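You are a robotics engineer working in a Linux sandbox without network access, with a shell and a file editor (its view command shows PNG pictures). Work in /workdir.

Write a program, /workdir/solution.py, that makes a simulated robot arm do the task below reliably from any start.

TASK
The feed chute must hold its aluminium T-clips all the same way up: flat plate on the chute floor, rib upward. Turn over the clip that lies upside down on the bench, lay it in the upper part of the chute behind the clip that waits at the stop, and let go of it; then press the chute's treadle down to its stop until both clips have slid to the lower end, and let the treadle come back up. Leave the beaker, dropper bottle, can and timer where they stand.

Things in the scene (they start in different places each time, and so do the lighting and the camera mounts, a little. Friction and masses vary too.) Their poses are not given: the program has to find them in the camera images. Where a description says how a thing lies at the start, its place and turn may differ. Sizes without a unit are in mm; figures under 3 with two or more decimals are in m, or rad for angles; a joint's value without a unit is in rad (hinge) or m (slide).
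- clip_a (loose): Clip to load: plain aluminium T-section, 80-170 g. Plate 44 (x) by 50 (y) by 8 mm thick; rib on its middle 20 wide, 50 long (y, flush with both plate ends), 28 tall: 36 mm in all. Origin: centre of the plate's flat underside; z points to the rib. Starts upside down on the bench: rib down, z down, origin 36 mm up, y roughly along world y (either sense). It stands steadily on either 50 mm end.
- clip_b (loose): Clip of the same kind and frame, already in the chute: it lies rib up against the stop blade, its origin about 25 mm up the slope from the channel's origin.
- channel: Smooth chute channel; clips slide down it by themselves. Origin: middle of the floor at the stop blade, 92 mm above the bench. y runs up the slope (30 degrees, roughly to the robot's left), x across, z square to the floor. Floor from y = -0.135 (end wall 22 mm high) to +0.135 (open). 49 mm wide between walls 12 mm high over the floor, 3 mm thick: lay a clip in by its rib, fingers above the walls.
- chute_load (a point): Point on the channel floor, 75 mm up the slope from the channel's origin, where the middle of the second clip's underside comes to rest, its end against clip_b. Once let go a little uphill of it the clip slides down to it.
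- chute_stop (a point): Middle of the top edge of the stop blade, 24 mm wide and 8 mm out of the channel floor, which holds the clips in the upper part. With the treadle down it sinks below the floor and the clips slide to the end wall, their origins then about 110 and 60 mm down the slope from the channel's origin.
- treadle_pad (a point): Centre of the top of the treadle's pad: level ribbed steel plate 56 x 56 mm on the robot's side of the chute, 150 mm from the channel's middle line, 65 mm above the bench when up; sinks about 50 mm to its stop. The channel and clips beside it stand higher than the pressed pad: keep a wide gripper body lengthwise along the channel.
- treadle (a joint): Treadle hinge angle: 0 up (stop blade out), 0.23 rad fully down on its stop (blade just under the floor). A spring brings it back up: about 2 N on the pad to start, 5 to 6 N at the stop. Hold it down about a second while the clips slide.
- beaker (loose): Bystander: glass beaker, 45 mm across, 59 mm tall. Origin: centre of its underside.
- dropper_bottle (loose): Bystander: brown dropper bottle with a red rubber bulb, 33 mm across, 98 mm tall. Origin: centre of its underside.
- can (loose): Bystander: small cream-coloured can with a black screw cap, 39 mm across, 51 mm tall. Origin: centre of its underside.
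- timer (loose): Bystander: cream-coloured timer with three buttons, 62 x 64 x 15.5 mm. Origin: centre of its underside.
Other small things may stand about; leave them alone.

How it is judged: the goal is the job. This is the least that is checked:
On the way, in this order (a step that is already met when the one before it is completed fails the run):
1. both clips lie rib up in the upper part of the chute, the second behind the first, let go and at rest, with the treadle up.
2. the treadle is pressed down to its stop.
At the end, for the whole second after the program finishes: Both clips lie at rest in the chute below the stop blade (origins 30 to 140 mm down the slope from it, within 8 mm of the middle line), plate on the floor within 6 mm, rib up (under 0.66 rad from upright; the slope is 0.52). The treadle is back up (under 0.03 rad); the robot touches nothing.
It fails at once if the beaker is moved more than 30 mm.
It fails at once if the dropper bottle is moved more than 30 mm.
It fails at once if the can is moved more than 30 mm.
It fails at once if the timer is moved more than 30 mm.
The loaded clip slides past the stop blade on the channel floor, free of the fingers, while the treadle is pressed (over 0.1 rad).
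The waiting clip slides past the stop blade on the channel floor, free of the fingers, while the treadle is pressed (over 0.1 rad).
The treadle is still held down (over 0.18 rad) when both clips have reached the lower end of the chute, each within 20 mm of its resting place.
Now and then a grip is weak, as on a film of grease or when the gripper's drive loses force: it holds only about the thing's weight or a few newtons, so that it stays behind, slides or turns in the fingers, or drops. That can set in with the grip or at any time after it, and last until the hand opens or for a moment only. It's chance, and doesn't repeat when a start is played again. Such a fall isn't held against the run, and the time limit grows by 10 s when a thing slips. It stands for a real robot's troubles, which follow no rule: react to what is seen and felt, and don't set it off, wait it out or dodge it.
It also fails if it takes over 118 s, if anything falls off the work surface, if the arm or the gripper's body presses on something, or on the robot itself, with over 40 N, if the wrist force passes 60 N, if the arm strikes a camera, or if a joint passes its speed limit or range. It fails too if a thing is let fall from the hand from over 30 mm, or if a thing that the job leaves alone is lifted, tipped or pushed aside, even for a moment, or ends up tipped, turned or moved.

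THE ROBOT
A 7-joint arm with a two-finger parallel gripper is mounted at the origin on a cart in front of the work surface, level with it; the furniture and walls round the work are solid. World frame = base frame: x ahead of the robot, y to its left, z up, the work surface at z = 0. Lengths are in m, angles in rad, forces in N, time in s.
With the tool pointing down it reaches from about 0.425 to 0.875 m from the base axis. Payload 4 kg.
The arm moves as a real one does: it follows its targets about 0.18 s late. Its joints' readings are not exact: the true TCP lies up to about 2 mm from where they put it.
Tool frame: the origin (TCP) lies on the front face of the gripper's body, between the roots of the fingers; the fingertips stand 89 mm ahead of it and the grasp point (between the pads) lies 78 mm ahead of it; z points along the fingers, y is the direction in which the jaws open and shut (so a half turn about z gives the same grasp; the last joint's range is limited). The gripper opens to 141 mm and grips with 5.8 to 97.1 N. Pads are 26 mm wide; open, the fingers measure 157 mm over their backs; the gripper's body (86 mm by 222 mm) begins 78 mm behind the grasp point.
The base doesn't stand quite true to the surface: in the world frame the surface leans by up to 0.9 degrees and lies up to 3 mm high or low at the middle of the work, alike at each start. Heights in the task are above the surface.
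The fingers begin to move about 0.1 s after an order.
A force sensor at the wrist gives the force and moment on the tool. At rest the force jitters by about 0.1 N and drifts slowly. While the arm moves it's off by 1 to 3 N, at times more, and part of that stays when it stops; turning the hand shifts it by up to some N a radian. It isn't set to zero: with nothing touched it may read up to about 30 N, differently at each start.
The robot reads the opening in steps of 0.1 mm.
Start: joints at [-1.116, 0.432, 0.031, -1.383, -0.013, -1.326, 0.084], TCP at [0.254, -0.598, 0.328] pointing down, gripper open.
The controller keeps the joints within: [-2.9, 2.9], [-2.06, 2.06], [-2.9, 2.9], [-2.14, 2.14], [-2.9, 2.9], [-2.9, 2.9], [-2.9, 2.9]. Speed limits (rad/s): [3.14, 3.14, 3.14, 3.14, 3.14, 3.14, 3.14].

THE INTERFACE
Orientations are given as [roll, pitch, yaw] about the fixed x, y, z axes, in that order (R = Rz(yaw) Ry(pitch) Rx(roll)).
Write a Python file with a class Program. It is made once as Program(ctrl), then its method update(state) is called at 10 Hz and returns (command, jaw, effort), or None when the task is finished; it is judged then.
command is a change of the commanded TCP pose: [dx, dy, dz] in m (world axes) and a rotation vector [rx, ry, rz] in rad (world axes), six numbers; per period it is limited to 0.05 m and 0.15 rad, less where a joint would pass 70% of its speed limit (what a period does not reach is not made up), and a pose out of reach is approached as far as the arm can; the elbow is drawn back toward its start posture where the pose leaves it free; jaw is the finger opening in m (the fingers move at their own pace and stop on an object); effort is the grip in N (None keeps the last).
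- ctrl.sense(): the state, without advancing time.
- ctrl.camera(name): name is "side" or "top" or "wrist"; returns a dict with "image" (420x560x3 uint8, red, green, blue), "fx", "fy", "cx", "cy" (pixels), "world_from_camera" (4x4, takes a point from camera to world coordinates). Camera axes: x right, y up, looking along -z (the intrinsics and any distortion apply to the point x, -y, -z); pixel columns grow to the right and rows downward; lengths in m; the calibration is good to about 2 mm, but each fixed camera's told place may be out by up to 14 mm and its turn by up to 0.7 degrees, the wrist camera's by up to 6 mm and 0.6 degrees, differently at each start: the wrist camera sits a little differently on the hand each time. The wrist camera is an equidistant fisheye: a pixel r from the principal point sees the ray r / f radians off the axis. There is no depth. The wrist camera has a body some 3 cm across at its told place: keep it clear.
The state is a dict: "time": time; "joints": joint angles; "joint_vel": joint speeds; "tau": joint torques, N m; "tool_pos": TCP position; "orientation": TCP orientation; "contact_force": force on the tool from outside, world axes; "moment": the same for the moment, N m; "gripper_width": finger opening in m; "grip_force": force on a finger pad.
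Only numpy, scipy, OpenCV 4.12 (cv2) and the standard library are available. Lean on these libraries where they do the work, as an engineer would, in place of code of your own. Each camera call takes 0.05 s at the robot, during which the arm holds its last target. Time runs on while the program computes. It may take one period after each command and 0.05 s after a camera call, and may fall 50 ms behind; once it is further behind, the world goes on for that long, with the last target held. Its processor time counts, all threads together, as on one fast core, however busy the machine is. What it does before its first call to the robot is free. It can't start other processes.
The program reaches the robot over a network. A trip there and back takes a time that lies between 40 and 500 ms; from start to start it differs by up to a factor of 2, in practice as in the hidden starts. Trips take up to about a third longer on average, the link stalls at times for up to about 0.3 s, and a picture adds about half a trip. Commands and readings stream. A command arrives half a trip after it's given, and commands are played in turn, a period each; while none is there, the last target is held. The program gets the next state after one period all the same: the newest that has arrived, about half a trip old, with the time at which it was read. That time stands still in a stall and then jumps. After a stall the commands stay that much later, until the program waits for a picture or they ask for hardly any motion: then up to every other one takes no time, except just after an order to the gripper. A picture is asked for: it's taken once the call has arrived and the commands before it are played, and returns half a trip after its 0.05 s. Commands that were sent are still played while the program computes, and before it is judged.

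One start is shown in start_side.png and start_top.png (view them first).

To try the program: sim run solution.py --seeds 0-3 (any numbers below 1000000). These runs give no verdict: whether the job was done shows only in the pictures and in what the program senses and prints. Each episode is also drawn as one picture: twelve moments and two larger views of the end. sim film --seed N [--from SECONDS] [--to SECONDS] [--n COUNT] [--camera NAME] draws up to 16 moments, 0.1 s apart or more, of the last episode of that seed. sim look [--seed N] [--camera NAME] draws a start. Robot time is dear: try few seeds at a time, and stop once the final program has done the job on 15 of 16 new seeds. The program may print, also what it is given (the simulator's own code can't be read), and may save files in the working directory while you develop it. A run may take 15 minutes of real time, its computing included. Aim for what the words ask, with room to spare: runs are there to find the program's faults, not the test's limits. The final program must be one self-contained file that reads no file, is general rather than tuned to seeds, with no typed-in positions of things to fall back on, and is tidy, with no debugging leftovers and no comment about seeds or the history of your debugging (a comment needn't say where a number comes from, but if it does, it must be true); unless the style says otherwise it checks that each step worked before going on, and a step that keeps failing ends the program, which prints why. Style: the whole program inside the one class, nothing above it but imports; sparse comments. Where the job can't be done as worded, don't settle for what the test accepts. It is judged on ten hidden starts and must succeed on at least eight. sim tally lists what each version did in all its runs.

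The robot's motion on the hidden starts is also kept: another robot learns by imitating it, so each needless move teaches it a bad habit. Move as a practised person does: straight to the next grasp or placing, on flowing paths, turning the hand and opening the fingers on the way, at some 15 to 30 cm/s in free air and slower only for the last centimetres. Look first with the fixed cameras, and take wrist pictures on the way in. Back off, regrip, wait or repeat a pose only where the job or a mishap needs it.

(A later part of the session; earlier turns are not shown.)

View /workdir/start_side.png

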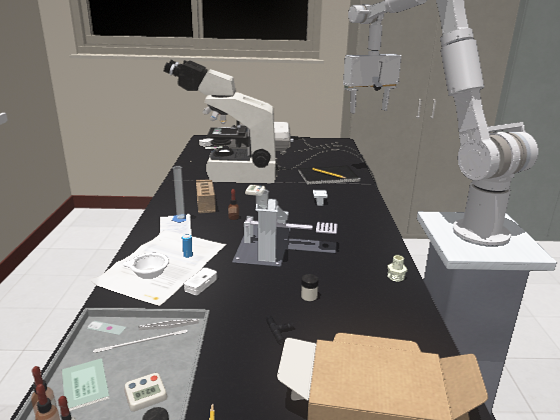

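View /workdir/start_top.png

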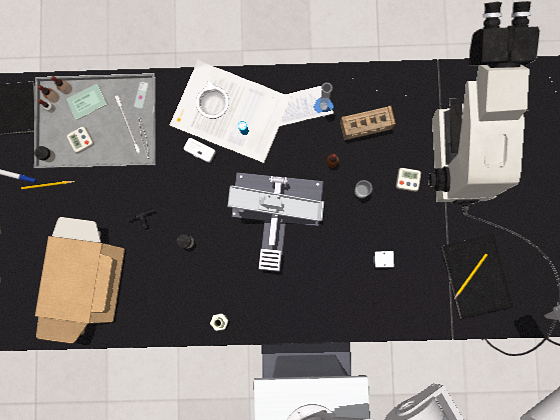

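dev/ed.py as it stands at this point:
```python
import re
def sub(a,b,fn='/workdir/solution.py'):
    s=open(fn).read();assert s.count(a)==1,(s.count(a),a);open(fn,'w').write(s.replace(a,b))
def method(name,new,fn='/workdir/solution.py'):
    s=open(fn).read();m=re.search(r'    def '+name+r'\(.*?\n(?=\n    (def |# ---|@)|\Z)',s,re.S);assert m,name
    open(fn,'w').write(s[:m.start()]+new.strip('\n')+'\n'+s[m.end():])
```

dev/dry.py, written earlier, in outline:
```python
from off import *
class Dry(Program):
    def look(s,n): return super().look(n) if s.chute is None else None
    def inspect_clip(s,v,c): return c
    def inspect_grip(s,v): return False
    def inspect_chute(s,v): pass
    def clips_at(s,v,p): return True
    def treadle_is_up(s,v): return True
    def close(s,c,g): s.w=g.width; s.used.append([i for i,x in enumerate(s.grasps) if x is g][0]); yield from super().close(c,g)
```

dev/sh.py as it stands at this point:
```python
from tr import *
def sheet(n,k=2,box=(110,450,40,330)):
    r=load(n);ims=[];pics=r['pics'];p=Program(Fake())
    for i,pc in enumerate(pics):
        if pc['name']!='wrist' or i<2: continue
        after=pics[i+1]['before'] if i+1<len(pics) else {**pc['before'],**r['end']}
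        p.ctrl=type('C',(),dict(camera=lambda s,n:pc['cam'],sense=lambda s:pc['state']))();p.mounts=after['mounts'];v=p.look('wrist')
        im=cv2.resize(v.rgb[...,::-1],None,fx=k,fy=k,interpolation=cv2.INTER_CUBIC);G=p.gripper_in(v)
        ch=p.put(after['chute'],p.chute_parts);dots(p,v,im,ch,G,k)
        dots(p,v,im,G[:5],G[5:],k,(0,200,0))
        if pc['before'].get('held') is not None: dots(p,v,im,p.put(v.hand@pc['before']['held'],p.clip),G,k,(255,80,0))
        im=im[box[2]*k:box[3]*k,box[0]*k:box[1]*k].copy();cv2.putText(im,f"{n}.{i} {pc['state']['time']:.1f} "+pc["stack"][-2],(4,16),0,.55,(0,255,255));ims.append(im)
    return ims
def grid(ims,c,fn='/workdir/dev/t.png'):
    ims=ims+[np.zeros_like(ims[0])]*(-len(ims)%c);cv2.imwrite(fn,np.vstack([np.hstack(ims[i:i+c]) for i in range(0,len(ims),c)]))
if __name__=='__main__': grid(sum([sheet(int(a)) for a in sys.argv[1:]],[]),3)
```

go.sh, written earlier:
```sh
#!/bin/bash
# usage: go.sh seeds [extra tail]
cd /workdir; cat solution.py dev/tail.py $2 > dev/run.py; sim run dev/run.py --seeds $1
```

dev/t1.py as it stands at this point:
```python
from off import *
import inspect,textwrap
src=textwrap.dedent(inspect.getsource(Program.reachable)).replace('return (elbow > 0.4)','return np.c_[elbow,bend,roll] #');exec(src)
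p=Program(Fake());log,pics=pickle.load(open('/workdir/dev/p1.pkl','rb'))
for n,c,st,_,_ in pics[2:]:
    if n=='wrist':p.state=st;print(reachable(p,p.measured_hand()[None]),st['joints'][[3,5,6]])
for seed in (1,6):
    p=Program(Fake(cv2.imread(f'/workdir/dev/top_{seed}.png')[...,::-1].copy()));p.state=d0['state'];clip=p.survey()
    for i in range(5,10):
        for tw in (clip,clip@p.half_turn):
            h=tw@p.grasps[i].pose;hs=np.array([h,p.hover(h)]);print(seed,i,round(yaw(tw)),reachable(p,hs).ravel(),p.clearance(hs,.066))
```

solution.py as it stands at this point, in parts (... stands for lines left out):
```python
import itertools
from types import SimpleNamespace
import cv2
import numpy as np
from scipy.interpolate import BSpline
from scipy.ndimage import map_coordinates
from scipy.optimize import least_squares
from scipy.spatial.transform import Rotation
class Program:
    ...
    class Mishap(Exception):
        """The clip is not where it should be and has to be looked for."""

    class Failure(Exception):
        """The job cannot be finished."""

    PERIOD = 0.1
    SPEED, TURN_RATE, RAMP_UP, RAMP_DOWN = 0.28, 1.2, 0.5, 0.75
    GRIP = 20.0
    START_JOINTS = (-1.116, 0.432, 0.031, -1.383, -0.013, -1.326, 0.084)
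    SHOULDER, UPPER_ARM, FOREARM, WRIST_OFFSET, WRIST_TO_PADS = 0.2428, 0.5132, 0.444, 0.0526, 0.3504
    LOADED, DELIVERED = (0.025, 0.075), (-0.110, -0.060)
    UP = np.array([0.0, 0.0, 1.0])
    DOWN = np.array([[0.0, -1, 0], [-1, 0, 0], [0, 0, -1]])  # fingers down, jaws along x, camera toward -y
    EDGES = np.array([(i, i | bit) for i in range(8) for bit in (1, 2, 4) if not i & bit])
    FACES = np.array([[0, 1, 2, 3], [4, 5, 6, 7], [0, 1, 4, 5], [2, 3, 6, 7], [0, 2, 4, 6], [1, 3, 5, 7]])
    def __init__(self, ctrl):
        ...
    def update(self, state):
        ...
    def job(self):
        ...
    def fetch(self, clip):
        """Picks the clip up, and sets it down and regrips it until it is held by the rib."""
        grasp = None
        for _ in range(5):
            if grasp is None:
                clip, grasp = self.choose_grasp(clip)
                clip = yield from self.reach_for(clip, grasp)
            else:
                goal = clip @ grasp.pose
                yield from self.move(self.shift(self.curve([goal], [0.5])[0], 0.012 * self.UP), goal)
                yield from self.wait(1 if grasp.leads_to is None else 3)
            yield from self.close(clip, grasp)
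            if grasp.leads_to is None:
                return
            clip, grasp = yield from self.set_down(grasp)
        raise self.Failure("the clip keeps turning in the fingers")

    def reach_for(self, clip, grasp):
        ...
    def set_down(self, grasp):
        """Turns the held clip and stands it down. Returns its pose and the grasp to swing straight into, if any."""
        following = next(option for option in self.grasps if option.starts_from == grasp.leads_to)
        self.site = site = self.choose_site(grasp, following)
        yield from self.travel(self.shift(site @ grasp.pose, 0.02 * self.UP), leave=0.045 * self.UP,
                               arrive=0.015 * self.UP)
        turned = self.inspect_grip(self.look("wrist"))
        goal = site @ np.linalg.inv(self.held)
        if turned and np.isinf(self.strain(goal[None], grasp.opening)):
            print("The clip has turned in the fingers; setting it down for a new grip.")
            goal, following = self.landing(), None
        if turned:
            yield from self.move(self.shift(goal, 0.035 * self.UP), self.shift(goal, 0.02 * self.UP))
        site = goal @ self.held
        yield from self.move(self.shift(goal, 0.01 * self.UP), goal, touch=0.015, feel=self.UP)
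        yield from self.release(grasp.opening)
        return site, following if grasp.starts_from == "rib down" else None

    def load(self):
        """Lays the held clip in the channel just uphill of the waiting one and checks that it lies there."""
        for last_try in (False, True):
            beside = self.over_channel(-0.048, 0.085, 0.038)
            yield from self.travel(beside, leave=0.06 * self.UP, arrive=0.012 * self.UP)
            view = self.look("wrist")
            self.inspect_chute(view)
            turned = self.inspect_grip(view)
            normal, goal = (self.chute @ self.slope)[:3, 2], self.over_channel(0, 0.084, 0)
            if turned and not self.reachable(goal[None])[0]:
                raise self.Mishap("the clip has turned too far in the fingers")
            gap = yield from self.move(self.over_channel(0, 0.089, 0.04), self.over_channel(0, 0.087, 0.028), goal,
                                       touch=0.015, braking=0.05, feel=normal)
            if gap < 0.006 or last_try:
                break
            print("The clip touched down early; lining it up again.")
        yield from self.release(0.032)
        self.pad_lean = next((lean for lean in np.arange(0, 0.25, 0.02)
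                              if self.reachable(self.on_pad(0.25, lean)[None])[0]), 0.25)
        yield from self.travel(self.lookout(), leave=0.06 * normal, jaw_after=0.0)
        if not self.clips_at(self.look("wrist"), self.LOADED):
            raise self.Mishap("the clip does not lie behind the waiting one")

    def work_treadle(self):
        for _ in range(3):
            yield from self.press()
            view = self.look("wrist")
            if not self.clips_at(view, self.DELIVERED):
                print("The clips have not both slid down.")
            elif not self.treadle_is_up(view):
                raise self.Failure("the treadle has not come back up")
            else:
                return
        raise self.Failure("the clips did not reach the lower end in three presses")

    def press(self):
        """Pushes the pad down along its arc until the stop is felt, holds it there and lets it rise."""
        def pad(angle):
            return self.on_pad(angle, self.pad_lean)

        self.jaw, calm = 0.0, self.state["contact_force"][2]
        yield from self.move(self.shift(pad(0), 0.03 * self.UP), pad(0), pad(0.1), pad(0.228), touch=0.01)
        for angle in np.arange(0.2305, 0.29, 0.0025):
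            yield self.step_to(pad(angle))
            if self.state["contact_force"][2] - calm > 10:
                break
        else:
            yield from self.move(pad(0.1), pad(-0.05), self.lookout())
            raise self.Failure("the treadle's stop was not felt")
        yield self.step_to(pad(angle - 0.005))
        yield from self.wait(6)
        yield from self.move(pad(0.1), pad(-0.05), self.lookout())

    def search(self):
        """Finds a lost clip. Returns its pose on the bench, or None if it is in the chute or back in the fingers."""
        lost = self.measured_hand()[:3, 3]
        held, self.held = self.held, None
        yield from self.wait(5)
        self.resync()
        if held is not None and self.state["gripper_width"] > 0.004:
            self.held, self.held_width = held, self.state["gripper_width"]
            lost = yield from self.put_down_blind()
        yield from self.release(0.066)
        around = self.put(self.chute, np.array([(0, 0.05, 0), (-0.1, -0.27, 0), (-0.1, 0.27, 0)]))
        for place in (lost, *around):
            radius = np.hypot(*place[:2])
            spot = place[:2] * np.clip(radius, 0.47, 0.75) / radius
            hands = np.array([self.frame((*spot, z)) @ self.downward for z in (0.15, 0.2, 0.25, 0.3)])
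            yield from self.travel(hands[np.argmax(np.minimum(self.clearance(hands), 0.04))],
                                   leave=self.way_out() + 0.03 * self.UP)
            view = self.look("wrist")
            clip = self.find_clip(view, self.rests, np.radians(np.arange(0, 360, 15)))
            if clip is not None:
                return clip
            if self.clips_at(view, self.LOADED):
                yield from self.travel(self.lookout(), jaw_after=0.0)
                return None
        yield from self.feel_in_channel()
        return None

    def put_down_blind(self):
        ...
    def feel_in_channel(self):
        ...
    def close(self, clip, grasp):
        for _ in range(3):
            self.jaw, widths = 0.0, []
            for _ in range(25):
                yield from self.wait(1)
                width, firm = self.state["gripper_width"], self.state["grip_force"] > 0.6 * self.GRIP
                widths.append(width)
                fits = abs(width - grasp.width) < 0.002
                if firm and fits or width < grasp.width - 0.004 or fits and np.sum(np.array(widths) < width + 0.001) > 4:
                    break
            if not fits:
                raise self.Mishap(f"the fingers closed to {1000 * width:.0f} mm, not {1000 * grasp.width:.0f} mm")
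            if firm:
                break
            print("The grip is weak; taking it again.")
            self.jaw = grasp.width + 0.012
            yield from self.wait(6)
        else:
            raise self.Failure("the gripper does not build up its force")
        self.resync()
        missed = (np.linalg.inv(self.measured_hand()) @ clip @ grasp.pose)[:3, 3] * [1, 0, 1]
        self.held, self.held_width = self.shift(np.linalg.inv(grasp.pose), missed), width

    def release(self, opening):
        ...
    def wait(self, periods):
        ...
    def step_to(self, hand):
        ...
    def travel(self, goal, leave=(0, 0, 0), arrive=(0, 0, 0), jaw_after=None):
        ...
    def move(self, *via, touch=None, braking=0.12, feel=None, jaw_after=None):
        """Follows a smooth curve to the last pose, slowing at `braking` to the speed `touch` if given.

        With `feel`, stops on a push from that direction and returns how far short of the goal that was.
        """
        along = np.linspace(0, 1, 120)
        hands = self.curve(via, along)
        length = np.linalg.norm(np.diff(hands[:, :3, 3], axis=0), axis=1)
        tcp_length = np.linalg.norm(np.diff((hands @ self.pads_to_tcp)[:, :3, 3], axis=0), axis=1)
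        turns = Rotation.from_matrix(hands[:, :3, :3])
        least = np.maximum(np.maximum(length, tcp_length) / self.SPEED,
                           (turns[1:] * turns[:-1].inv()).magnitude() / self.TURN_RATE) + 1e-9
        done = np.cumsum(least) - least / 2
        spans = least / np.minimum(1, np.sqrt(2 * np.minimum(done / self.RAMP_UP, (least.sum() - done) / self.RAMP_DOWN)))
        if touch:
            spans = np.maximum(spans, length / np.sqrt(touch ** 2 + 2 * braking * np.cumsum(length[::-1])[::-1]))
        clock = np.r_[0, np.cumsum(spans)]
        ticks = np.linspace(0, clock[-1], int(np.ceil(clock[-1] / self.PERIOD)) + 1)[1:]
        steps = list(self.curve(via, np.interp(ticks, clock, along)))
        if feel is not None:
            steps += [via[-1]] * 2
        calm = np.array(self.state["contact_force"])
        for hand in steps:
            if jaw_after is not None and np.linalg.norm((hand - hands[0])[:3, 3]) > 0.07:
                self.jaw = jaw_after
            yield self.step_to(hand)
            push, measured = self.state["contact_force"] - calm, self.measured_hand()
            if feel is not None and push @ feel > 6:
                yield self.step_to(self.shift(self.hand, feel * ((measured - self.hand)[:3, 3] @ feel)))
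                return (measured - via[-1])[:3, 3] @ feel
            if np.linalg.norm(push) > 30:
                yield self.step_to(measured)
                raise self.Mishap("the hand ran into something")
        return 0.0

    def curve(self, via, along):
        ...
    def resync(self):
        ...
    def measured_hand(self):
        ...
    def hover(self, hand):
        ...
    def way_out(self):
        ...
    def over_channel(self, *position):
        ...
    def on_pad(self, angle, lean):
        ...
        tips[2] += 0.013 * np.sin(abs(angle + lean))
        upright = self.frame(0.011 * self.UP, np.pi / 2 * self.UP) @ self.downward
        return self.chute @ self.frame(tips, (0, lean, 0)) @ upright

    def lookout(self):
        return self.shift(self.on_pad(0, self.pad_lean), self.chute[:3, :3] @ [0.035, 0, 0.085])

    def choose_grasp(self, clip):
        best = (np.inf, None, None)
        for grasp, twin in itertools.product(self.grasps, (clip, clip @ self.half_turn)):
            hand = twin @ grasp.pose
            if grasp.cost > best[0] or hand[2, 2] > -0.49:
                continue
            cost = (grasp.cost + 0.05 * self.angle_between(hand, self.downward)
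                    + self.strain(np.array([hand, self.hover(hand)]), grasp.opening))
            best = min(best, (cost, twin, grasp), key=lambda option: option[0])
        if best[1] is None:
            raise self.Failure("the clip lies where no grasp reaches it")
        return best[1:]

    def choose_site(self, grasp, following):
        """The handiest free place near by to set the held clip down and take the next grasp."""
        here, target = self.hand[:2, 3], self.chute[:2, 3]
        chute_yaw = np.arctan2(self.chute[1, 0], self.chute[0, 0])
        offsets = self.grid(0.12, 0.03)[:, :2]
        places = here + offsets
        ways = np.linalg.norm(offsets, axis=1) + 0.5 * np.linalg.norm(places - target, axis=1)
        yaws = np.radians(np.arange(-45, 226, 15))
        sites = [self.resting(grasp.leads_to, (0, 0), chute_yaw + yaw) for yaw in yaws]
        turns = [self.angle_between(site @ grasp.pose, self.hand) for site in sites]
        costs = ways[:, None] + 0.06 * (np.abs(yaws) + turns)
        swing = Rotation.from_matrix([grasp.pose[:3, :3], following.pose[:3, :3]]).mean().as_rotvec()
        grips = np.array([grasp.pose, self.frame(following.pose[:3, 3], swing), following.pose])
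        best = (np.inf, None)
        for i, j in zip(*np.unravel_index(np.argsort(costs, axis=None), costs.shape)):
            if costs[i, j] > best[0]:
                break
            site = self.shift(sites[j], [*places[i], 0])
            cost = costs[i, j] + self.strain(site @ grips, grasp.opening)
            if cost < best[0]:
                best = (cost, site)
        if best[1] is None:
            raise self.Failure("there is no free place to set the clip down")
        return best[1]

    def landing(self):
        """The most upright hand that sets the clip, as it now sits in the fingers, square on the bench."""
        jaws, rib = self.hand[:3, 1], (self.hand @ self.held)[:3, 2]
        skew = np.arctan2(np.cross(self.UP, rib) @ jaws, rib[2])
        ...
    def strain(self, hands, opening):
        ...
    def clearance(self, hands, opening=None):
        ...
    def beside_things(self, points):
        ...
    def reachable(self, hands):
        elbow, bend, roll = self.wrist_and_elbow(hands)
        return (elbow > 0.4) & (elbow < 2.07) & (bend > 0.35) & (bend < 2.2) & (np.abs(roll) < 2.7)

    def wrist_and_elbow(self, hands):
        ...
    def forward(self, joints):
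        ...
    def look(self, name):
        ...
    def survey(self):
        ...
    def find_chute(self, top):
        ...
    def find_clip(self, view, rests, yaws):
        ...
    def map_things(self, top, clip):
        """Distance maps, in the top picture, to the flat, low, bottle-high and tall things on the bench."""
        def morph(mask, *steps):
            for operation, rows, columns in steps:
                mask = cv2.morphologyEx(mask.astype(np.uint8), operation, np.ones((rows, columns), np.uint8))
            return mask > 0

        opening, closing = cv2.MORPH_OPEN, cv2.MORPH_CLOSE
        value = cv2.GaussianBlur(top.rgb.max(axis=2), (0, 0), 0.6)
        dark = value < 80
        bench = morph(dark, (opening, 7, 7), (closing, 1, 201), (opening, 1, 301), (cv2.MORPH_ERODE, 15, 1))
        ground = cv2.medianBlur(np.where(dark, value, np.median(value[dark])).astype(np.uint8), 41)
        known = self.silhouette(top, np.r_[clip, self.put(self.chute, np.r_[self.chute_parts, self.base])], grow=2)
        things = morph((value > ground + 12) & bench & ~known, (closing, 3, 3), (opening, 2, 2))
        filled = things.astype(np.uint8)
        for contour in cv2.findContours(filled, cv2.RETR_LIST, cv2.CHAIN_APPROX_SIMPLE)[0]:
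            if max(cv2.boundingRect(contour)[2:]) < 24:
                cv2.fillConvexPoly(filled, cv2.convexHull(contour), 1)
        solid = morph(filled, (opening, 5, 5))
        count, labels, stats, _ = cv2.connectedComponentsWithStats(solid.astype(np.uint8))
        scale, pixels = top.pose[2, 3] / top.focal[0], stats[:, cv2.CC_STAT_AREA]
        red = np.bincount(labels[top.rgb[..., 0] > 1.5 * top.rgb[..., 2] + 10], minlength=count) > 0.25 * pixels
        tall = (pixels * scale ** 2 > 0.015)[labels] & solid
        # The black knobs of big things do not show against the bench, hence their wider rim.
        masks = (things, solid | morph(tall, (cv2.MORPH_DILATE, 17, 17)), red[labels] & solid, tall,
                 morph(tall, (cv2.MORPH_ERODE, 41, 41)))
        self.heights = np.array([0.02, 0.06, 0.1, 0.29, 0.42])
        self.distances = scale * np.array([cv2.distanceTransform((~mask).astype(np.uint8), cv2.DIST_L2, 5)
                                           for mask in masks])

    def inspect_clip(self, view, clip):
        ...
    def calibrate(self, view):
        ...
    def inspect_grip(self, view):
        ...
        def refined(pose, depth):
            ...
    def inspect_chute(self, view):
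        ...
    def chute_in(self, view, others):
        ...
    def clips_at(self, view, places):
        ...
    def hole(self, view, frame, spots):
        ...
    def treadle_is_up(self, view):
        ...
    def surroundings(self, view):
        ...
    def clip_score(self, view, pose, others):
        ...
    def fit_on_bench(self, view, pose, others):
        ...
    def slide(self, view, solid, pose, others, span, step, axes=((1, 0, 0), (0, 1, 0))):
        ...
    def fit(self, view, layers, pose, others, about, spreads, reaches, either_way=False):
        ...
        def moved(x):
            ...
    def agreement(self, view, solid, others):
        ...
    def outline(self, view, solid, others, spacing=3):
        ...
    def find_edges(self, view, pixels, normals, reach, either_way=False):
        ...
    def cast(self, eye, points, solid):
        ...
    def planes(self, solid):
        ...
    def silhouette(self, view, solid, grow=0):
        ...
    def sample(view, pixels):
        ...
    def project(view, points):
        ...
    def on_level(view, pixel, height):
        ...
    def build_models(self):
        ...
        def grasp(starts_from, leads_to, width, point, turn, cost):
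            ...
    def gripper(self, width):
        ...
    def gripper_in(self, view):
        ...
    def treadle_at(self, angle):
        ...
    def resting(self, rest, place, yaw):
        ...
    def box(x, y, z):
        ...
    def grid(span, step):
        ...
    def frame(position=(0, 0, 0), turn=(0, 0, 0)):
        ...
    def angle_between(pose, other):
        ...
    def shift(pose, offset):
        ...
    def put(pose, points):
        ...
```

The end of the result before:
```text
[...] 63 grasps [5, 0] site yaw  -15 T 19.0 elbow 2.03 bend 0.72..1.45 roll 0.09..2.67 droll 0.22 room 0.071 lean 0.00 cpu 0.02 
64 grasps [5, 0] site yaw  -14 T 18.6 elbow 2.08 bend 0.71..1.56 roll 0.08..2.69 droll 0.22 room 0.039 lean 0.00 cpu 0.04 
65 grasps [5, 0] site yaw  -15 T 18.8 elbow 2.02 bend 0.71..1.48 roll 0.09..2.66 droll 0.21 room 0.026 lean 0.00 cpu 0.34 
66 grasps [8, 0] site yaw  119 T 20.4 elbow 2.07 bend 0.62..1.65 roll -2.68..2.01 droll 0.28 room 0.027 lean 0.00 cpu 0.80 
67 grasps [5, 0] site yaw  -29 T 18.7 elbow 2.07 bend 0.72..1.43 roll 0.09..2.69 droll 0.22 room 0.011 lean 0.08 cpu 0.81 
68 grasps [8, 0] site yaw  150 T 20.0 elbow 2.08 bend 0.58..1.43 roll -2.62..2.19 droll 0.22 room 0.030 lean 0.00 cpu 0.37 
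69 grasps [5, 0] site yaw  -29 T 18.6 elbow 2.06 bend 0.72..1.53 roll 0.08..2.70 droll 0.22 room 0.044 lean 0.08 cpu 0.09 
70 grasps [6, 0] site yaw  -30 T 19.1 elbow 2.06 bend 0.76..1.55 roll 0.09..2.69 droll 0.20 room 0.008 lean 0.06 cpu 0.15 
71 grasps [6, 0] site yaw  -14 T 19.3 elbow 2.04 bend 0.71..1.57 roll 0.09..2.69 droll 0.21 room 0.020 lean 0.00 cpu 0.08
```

```bash
cd /workdir/dev; export OMP_NUM_THREADS=1; cat > e9.py <<'E'
from ed import *
sub('''        turns = Rotation.from_matrix(hands[:, :3, :3])
        least = np.maximum(np.maximum(length, tcp_length) / self.SPEED,
                           (turns[1:] * turns[:-1].inv()).magnitude() / self.TURN_RATE) + 1e-9
        done = np.cumsum(least) - least / 2
        spans = least / np.minimum(1, np.sqrt(2 * np.minimum(done / self.RAMP_UP, (least.sum() - done) / self.RAMP_DOWN)))
''','''        turns = Rotation.from_matrix(hands[:, :3, :3])
        least = 1e-9 + np.max([length / self.SPEED, tcp_length / self.SPEED,
                               (turns[1:] * turns[:-1].inv()).magnitude() / self.TURN_RATE,
                               np.abs(np.diff(np.unwrap(self.wrist_and_elbow(hands)[2]))) / self.ROLL_RATE], axis=0)
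        done = np.cumsum(least) - least / 2
        ramps = np.minimum(done / self.RAMP_UP, (least.sum() - done) / self.RAMP_DOWN)
        spans = least / np.minimum(1, np.sqrt(2 * ramps))
''')
sub("    SPEED, TURN_RATE, RAMP_UP, RAMP_DOWN = 0.28, 1.2, 0.5, 0.75\n","    SPEED, TURN_RATE, ROLL_RATE = 0.28, 1.2, 1.8\n    RAMP_UP, RAMP_DOWN = 0.5, 0.75  # seconds to and from full speed\n")
sub("(elbow < 2.07)","(elbow < 2.04)")
method('choose_grasp','''
    def choose_grasp(self, clip):
        """The cheapest grasp that is in reach and in the clear, with the clip's frame turned to suit it."""
        options = [(twin, grasp) for grasp in self.grasps for twin in (clip, clip @ self.half_turn)
                   if (twin @ grasp.pose)[2, 2] < -0.49]
        costs = []
        for twin, grasp in options:
            hand = twin @ grasp.pose
            costs.append(grasp.cost + 0.05 * self.angle_between(hand, self.downward)
                         + self.strain(np.array([[hand, self.hover(hand)]]), grasp.opening)[0])
        if np.isinf(min(costs)):
            raise self.Failure("the clip lies where no grasp reaches it")
        return options[np.argmin(costs)]
''')
method('choose_site','''
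    def choose_site(self, grasp, following):
        """The handiest free place near by to set the held clip down and swing into the following grasp."""
        steps = self.grid(0.12, 0.03)
        places = steps + self.hand[:3, 3] * [1, 1, 0]
        ways = np.linalg.norm(steps, axis=1) + 0.5 * np.linalg.norm((places - self.chute[:3, 3])[:, :2], axis=1)
        yaws = np.radians(np.arange(-45, 226, 15))
        chute_yaw = np.arctan2(self.chute[1, 0], self.chute[0, 0])
        sites = np.array([self.resting(grasp.leads_to, (0, 0), chute_yaw + yaw) for yaw in yaws])
        turns = np.abs(yaws) + [self.angle_between(site @ grasp.pose, self.hand) for site in sites]
        costs = (ways[:, None] + 0.08 * turns).ravel()
        sites = np.tile(sites, (len(places), 1, 1))
        sites[:, :3, 3] += np.repeat(places, len(yaws), axis=0)

        midway = Rotation.from_matrix([grasp.pose[:3, :3], following.pose[:3, :3]]).mean().as_rotvec()
        grips = np.array([grasp.pose, self.frame(following.pose[:3, 3], midway), following.pose])
        totals = np.full(len(costs), np.inf)
        for batch in np.array_split(np.argsort(costs), 30):
            if costs[batch[0]] < totals.min():
                totals[batch] = costs[batch] + self.strain(sites[batch, None] @ grips, grasp.opening)
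        if np.isinf(totals.min()):
            raise self.Failure("there is no free place to set the clip down")
        return sites[np.argmin(totals)]
''')
method('strain','''
    def strain(self, sets, opening):
        """The cost of each set of hands: infinite if one is out of reach or blocked, else rising near things."""
        in_reach = self.reachable(sets.reshape(-1, 4, 4)).reshape(len(sets), -1).all(axis=1)
        room = np.zeros(len(sets))
        if in_reach.any():
            room[in_reach] = self.clearance(sets[in_reach].reshape(-1, 4, 4), opening).reshape(-1, sets.shape[1]).min(axis=1)
        return np.where(room < 0.004, np.inf, 12 * np.maximum(0, 0.03 - room) + 40 * np.maximum(0, 0.012 - room))
''')
sub('''            room[in_reach] = self.clearance(sets[in_reach].reshape(-1, 4, 4), opening).reshape(-1, sets.shape[1]).min(axis=1)
''','''            rooms = self.clearance(sets[in_reach].reshape(-1, 4, 4), opening)
            room[in_reach] = rooms.reshape(-1, sets.shape[1]).min(axis=1)
''')
sub("np.isinf(self.strain(goal[None], grasp.opening))","np.isinf(self.strain(goal[None, None], grasp.opening)[0])")
sub('''        tall = (pixels * scale ** 2 > 0.015)[labels] & solid
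''','''        white = np.bincount(labels[value > 170], minlength=count) > 0.7 * pixels
        tall = (pixels * scale ** 2 > 0.015)[labels] & solid
        solid &= ~(white & (np.abs(pixels * scale ** 2 - 0.0042) < 0.0008))[labels]  # the timer is flat
''')
method('resync','''
    def resync(self, tolerance):
        """With the arm at rest, takes up any motion that the controller cut short."""
        measured = self.measured_hand()
        if np.abs(self.state["joint_vel"]).max() < 0.01 and np.linalg.norm((measured - self.hand)[:3, 3]) > tolerance:
            self.hand = measured
''')
sub('''        self.resync()
        missed''','''        self.resync(0.003)
        missed''')
sub('''        yield from self.wait(5)
        self.resync()
''','''        yield from self.wait(6)
        self.resync(0.003)
''')
sub('''            view = self.look("wrist")
            self.inspect_chute(view)
''','''            if last_try:
                yield from self.wait(10)
                self.resync(0.001)
            view = self.look("wrist")
            self.inspect_chute(view)
''')
E
python3 e9.py; python3 dry.py 0 72 > dry.txt; awk '{print}' dry.txt | sort -t' ' -k1,1n | awk '{for(i=1;i<=NF;i++){if($i=="elbow")e=$(i+1);if($i=="room")r=$(i+1);if($i=="cpu")c=$(i+1);if($i=="yaw")y=$(i+1)}; if(e>2.07||r<0.02||c>0.15||y>20||$3!~/\[[56],/)print}'; wc -l dry.txt
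```

```text
0 grasps [5, 0] site yaw  -15 T 18.7 elbow 2.02 bend 0.73..1.37 roll 0.09..2.61 droll 0.18 room 0.019 lean 0.02 cpu 0.04 
1 grasps [10, 5, 0] site yaw  -30 T 22.5 elbow 2.04 bend 0.74..1.47 roll -0.01..2.65 droll 0.17 room 0.031 lean 0.06 cpu 0.06 
5 grasps [5, 0] site yaw  -15 T 18.6 elbow 2.08 bend 0.73..1.36 roll 0.09..2.67 droll 0.17 room 0.026 lean 0.06 cpu 0.03 
6 grasps [9, 0] site yaw  -30 T 19.7 elbow 1.98 bend 0.73..1.57 roll 0.08..2.68 droll 0.18 room 0.027 lean 0.00 cpu 0.06 
7 grasps [5, 0] site yaw    0 T 19.2 elbow 1.99 bend 0.74..1.48 roll 0.09..2.58 droll 0.18 room 0.011 lean 0.00 cpu 0.05 
8 grasps [5, 0] site yaw  -45 T 19.0 elbow 2.08 bend 0.73..1.39 roll 0.09..2.68 droll 0.18 room 0.051 lean 0.00 cpu 0.04 
11 grasps [8, 0] site yaw  -29 T 19.4 elbow 1.99 bend 0.73..1.53 roll 0.08..2.68 droll 0.18 room 0.021 lean 0.00 cpu 0.07 
14 grasps [6, 0] site yaw  -44 T 20.9 elbow 2.01 bend 0.72..1.39 roll -0.89..2.69 droll 0.17 room 0.019 lean 0.00 cpu 0.12 
18 grasps [9, 0] site yaw  -45 T 22.2 elbow 2.03 bend 0.57..1.79 roll -1.53..2.69 droll 0.18 room 0.025 lean 0.06 cpu 0.07 
19 grasps [8, 0] site yaw  -15 T 19.4 elbow 1.88 bend 0.78..1.54 roll 0.09..2.70 droll 0.17 room 0.028 lean 0.00 cpu 0.02 
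23 grasps [5, 0] site yaw  -15 T 19.1 elbow 2.08 bend 0.72..1.47 roll 0.09..2.68 droll 0.18 room 0.029 lean 0.00 cpu 0.02 
26 grasps [8, 0] site yaw  134 T 20.3 elbow 2.03 bend 0.70..1.45 roll -2.66..2.11 droll 0.18 room 0.026 lean 0.12 cpu 0.07 
31 grasps [9, 0] site yaw  -45 T 19.7 elbow 1.99 bend 0.73..1.74 roll 0.08..2.70 droll 0.17 room 0.023 lean 0.00 cpu 0.09 
37 grasps [6, 0] site yaw  -29 T 19.1 elbow 2.03 bend 0.76..1.39 roll 0.09..2.69 droll 0.18 room 0.019 lean 0.14 cpu 0.03 
38 grasps [9, 0] site yaw  -45 T 19.0 elbow 2.02 bend 0.72..1.71 roll 0.09..2.67 droll 0.18 room 0.022 lean 0.00 cpu 0.05 
41 grasps [9, 0] site yaw  150 T 20.2 elbow 2.00 bend 0.61..1.48 roll -2.61..2.15 droll 0.18 room 0.032 lean 0.00 cpu 0.07 
44 grasps [5, 0] site yaw  -29 T 19.3 elbow 2.04 bend 0.79..1.68 roll 0.09..2.57 droll 0.18 room 0.014 lean 0.08 cpu 0.05 
45 grasps [9, 0] site yaw  120 T 19.9 elbow 2.03 bend 0.71..1.57 roll -2.68..1.94 droll 0.18 room 0.015 lean 0.08 cpu 0.10 
47 grasps [8, 0] site yaw  -30 T 19.8 elbow 1.92 bend 0.76..1.64 roll 0.08..2.68 droll 0.17 room 0.029 lean 0.00 cpu 0.08 
55 grasps [9, 0] site yaw  -15 T 19.4 elbow 1.93 bend 0.75..1.55 roll 0.09..2.68 droll 0.18 room 0.008 lean 0.00 cpu 0.06 
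56 grasps [5, 0] site yaw  -29 T 20.8 elbow 2.01 bend 0.73..1.32 roll -0.83..2.56 droll 0.18 room 0.015 lean 0.00 cpu 0.04 
64 grasps [5, 0] site yaw  -14 T 18.8 elbow 2.08 bend 0.71..1.56 roll 0.08..2.67 droll 0.17 room 0.049 lean 0.00 cpu 0.03 
66 grasps [8, 0] site yaw  -45 T 19.7 elbow 1.95 bend 0.75..1.63 roll 0.09..2.69 droll 0.17 room 0.018 lean 0.00 cpu 0.13 
67 grasps [5, 0] site yaw  -15 T 18.6 elbow 2.05 bend 0.73..1.43 roll 0.09..2.66 droll 0.17 room 0.011 lean 0.12 cpu 0.06 
68 grasps [9, 0] site yaw  150 T 20.7 elbow 1.99 bend 0.73..1.44 roll -2.68..2.19 droll 0.17 room 0.031 lean 0.00 cpu 0.05 
70 grasps [6, 0] site yaw  -30 T 19.2 elbow 2.02 bend 0.77..1.55 roll 0.09..2.69 droll 0.17 room 0.008 lean 0.10 cpu 0.05 
72 dry.txt
```

```bash
cd /workdir/dev; export OMP_NUM_THREADS=1; cat > t3.py <<'E'
from dry import *
from sh import grid
ims=[]
for seed in (7,55,67,70,44,45):
    p=Dry(Fake(cv2.imread(f'/workdir/dev/top_{seed}.png')[...,::-1].copy()));p.used=[];p.w=0;st=dict(d0['state']);best=(1,)
    while len(p.used)<2:
        p.state=st;next(p.script);T=p.hand@p.pads_to_tcp
        st=dict(st,tool_pos=T[:3,3],orientation=Rot.from_matrix(T[:3,:3]).as_euler('xyz'),gripper_width=max(p.jaw,p.w),grip_force=20)
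        r=p.clearance(p.hand[None],None if p.held is not None else .066)[0]
        if r<best[0]:best=(r,p.hand,p.held is not None,len(p.used))
    r,h,held,u=best;pts=np.r_[p.hull,p.finger_hull+np.sign(p.finger_hull)*[0,.022 if held else .033,0,0]];w=p.put(h,pts[:,:3])
    R=np.hypot(p.beside_things(w),np.maximum(w[:,2]-p.heights[:,None],0))-pts[:,3];l,k=np.unravel_index(R.argmin(),R.shape)
    print(seed,'%.3f'%r,held,u,h[:3,3],'things %.3f'%R.min(),'level',l,pts[k],w[k])
    im=cv2.resize(p.top.rgb[...,::-1],None,fx=3,fy=3,interpolation=cv2.INTER_CUBIC)
    for q in p.project(p.top,w*[1,1,0]):cv2.circle(im,tuple((q*3+1).astype(int)),1,(0,0,255),-1)
    cv2.circle(im,tuple((p.project(p.top,w[k]*[1,1,0])*3+1).astype(int)),5,(0,255,0),1);ims.append(im[420:960,840:1440])
grid(ims,3)
E
python3 t3.py
```

View /workdir/dev/t.png

```text
7 0.011 False 0 [ 0.5637 -0.2284  0.0289] things 0.011 level 1 [ 0.018 -0.111 -0.078  0.   ] [ 0.6468 -0.3284  0.0713]
55 0.008 False 1 [ 0.5731 -0.1452  0.0399] things 0.008 level 1 [-0.018  -0.0888 -0.078   0.    ] [ 0.683  -0.1056  0.0653]
67 0.011 False 0 [ 0.4918 -0.1039  0.0312] things 0.089 level 1 [ 0.028 -0.111 -0.093  0.   ] [ 0.597  -0.1965  0.0772]
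70 0.008 False 0 [ 0.5005 -0.2881  0.1042] things 0.008 level 3 [-0.028 -0.111 -0.206  0.   ] [ 0.6203 -0.3789  0.2857]
44 0.014 True 1 [ 0.5026 -0.2632  0.1346] things 0.014 level 3 [ 0.028 -0.111 -0.206  0.   ] [ 0.6328 -0.4059  0.2696]
45 0.015 False 1 [ 0.56   -0.2033  0.0326] things 0.015 level 1 [ 0.018   0.0888 -0.078   0.    ] [ 0.6679 -0.2326  0.0751]
```

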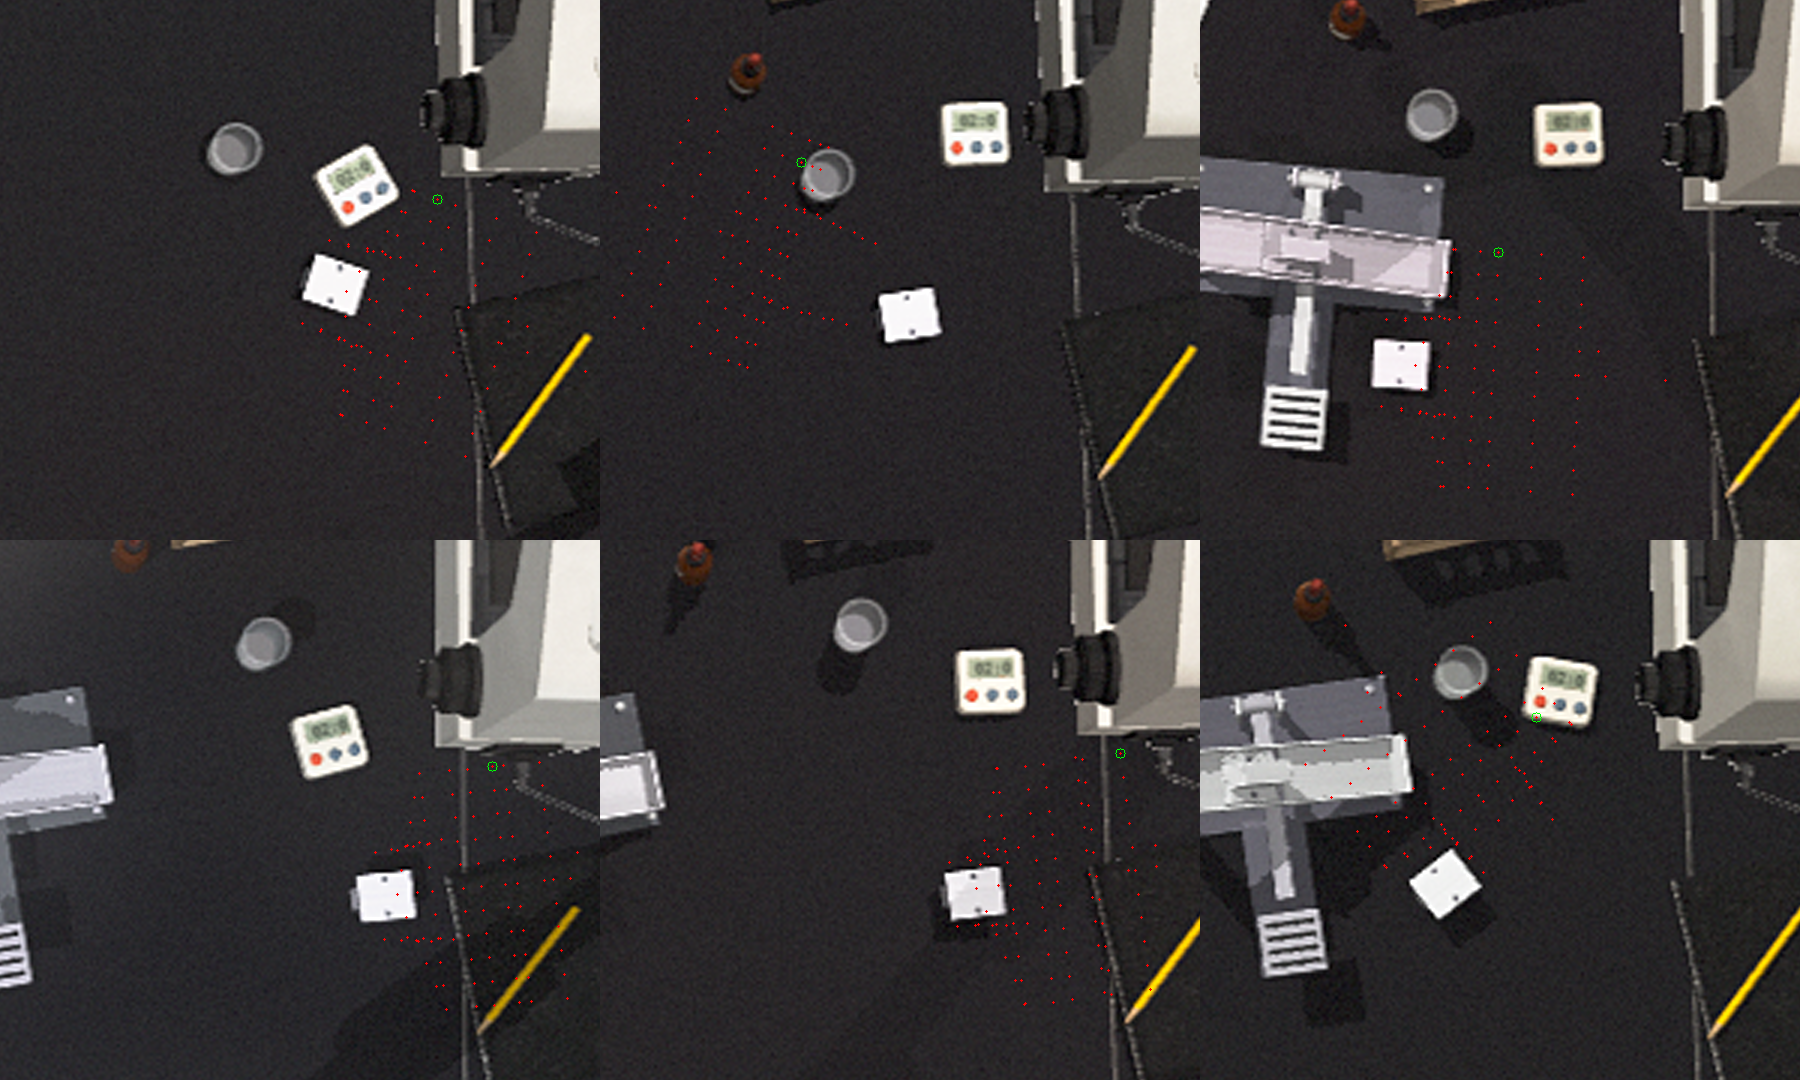

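```bash
cd /workdir/dev; export OMP_NUM_THREADS=1; cat > e10.py <<'E'
from ed import *
sub('''        midway = Rotation.from_matrix([grasp.pose[:3, :3], following.pose[:3, :3]]).mean().as_rotvec()
        grips = np.array([grasp.pose, self.frame(following.pose[:3, 3], midway), following.pose])
''','''        swing = np.linalg.inv(grasp.pose) @ following.pose
        turn = Rotation.from_matrix(swing[:3, :3]).as_rotvec()
        grips = np.array([grasp.pose @ self.frame(share * swing[:3, 3], share * turn)
                          for share in (0, 0.15, 0.3, 0.5, 0.75, 1)])
''')
E
python3 e10.py; python3 dry.py 0 72 > dry.txt; awk '{for(i=1;i<=NF;i++){if($i=="elbow")e=$(i+1);if($i=="room")r=$(i+1);if($i=="cpu")c=$(i+1);if($i=="yaw")y=$(i+1)}; if(e>2.08||r<0.016||c>0.2)print}' dry.txt
cat > fault.py <<'E'


_Rec = Program
class Program(_Rec):
    """Forces a drop: the jaws part for a moment without the program knowing."""
    def __init__(s, ctrl):
        super().__init__(ctrl); s.n = 0; s.left = None
        import os
        for k in range(99):
            try: os.close(os.open(f'dev/slots/{k}', os.O_CREAT | os.O_EXCL)); break
            except FileExistsError: pass
        s.phase, s.at = eval(open('dev/faults.txt').read())[k]; print('fault', s.phase, s.at)
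    def update(s, st):
        r = super().update(st)
        if r is None: return r
        if s.left is None and s.phase in s.where():
            s.n += 1
            if s.n == s.at: s.left = 2; s.w = st['gripper_width']; print('drop at', round(st['time'], 1), s.hand[:3, 3].round(3))
        if s.left:
            s.left -= 1; return r[0], s.w + 0.008, r[2]
        return r
E
rm -rf slots; mkdir slots; echo "[('set_down/travel',2),('set_down/travel',12),('load/travel',7),('load/travel',15)]" > faults.txt; ./go.sh 9-12 dev/fault.py
```

```text
7 grasps [5, 0] site yaw    0 T 19.2 elbow 1.99 bend 0.74..1.48 roll 0.09..2.58 droll 0.18 room 0.011 lean 0.00 cpu 0.03 
14 grasps [6, 0] site yaw  -44 T 20.9 elbow 2.01 bend 0.72..1.39 roll -0.89..2.69 droll 0.17 room 0.019 lean 0.00 cpu 0.22 
44 grasps [5, 0] site yaw  -29 T 19.3 elbow 2.04 bend 0.79..1.68 roll 0.09..2.57 droll 0.18 room 0.014 lean 0.08 cpu 0.05 
45 grasps [9, 0] site yaw  120 T 19.9 elbow 2.03 bend 0.71..1.57 roll -2.68..1.94 droll 0.18 room 0.015 lean 0.08 cpu 0.13 
55 grasps [9, 0] site yaw  -15 T 19.4 elbow 1.93 bend 0.75..1.55 roll 0.09..2.68 droll 0.18 room 0.008 lean 0.00 cpu 0.08 
56 grasps [5, 0] site yaw  -29 T 20.8 elbow 2.01 bend 0.73..1.32 roll -0.83..2.56 droll 0.18 room 0.015 lean 0.00 cpu 0.06 
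67 grasps [5, 0] site yaw  -15 T 18.7 elbow 2.04 bend 0.74..1.43 roll 0.09..2.64 droll 0.17 room 0.011 lean 0.12 cpu 0.11 
70 grasps [6, 0] site yaw  -30 T 19.2 elbow 2.02 bend 0.77..1.55 roll 0.09..2.69 droll 0.17 room 0.008 lean 0.10 cpu 0.11 
seed 9: ran (36.99 s, 0.57 s of it while the program computed)
  peaks (forces smoothed over 0.04 s; joint_speed as a share of its limit): {'wrist_N': 23.81, 'joint_speed': 0.49}
  printed:
    fault set_down/travel 12
    drop at 6.5 [ 0.501 -0.206  0.064]
    Recovering: the clip is not seen in the fingers
    Done: both clips lie at the lower end and the treadle is up.
    rec 10
seed 10: ran (53.17 s, 0.89 s of it while the program computed)
  peaks (forces smoothed over 0.04 s; joint_speed as a share of its limit): {'wrist_N': 25.41, 'joint_speed': 0.5}
  printed:
    fault load/travel 7
    drop at 12.2 [ 0.471 -0.179  0.123]
    Recovering: the clip slipped out of the fingers
    Done: both clips lie at the lower end and the treadle is up.
    rec 11
seed 11: ran (56.82 s, 0.77 s of it while the program computed)
  peaks (forces smoothed over 0.04 s; joint_speed as a share of its limit): {'wrist_N': 22.72, 'joint_speed': 0.49}
  printed:
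    fault load/travel 15
    Recovering: the clip slipped out of the fingers
    drop at 21.0 [ 0.507 -0.238  0.122]
    Recovering: the clip slipped out of the fingers
    Done: both clips lie at the lower end and the treadle is up.
    rec 12
seed 12: ran (31.0 s, 0.83 s of it while the program computed)
  peaks (forces smoothed over 0.04 s; joint_speed as a share of its limit): {'wrist_N': 21.53, 'joint_speed': 0.5}
  printed:
    fault set_down/travel 2
    drop at 5.0 [ 0.421 -0.238  0.039]
    Recovering: the clip slipped out of the fingers
    Done: both clips lie at the lower end and the treadle is up.
    rec 9
seed 9 drawn, picture: /workdir/pics/film_15_9.png
seed 10 drawn, picture: /workdir/pics/film_15_10.png
seed 11 drawn, picture: /workdir/pics/film_15_11.png
seed 12 drawn, picture: /workdir/pics/film_15_12.png
4 run
```

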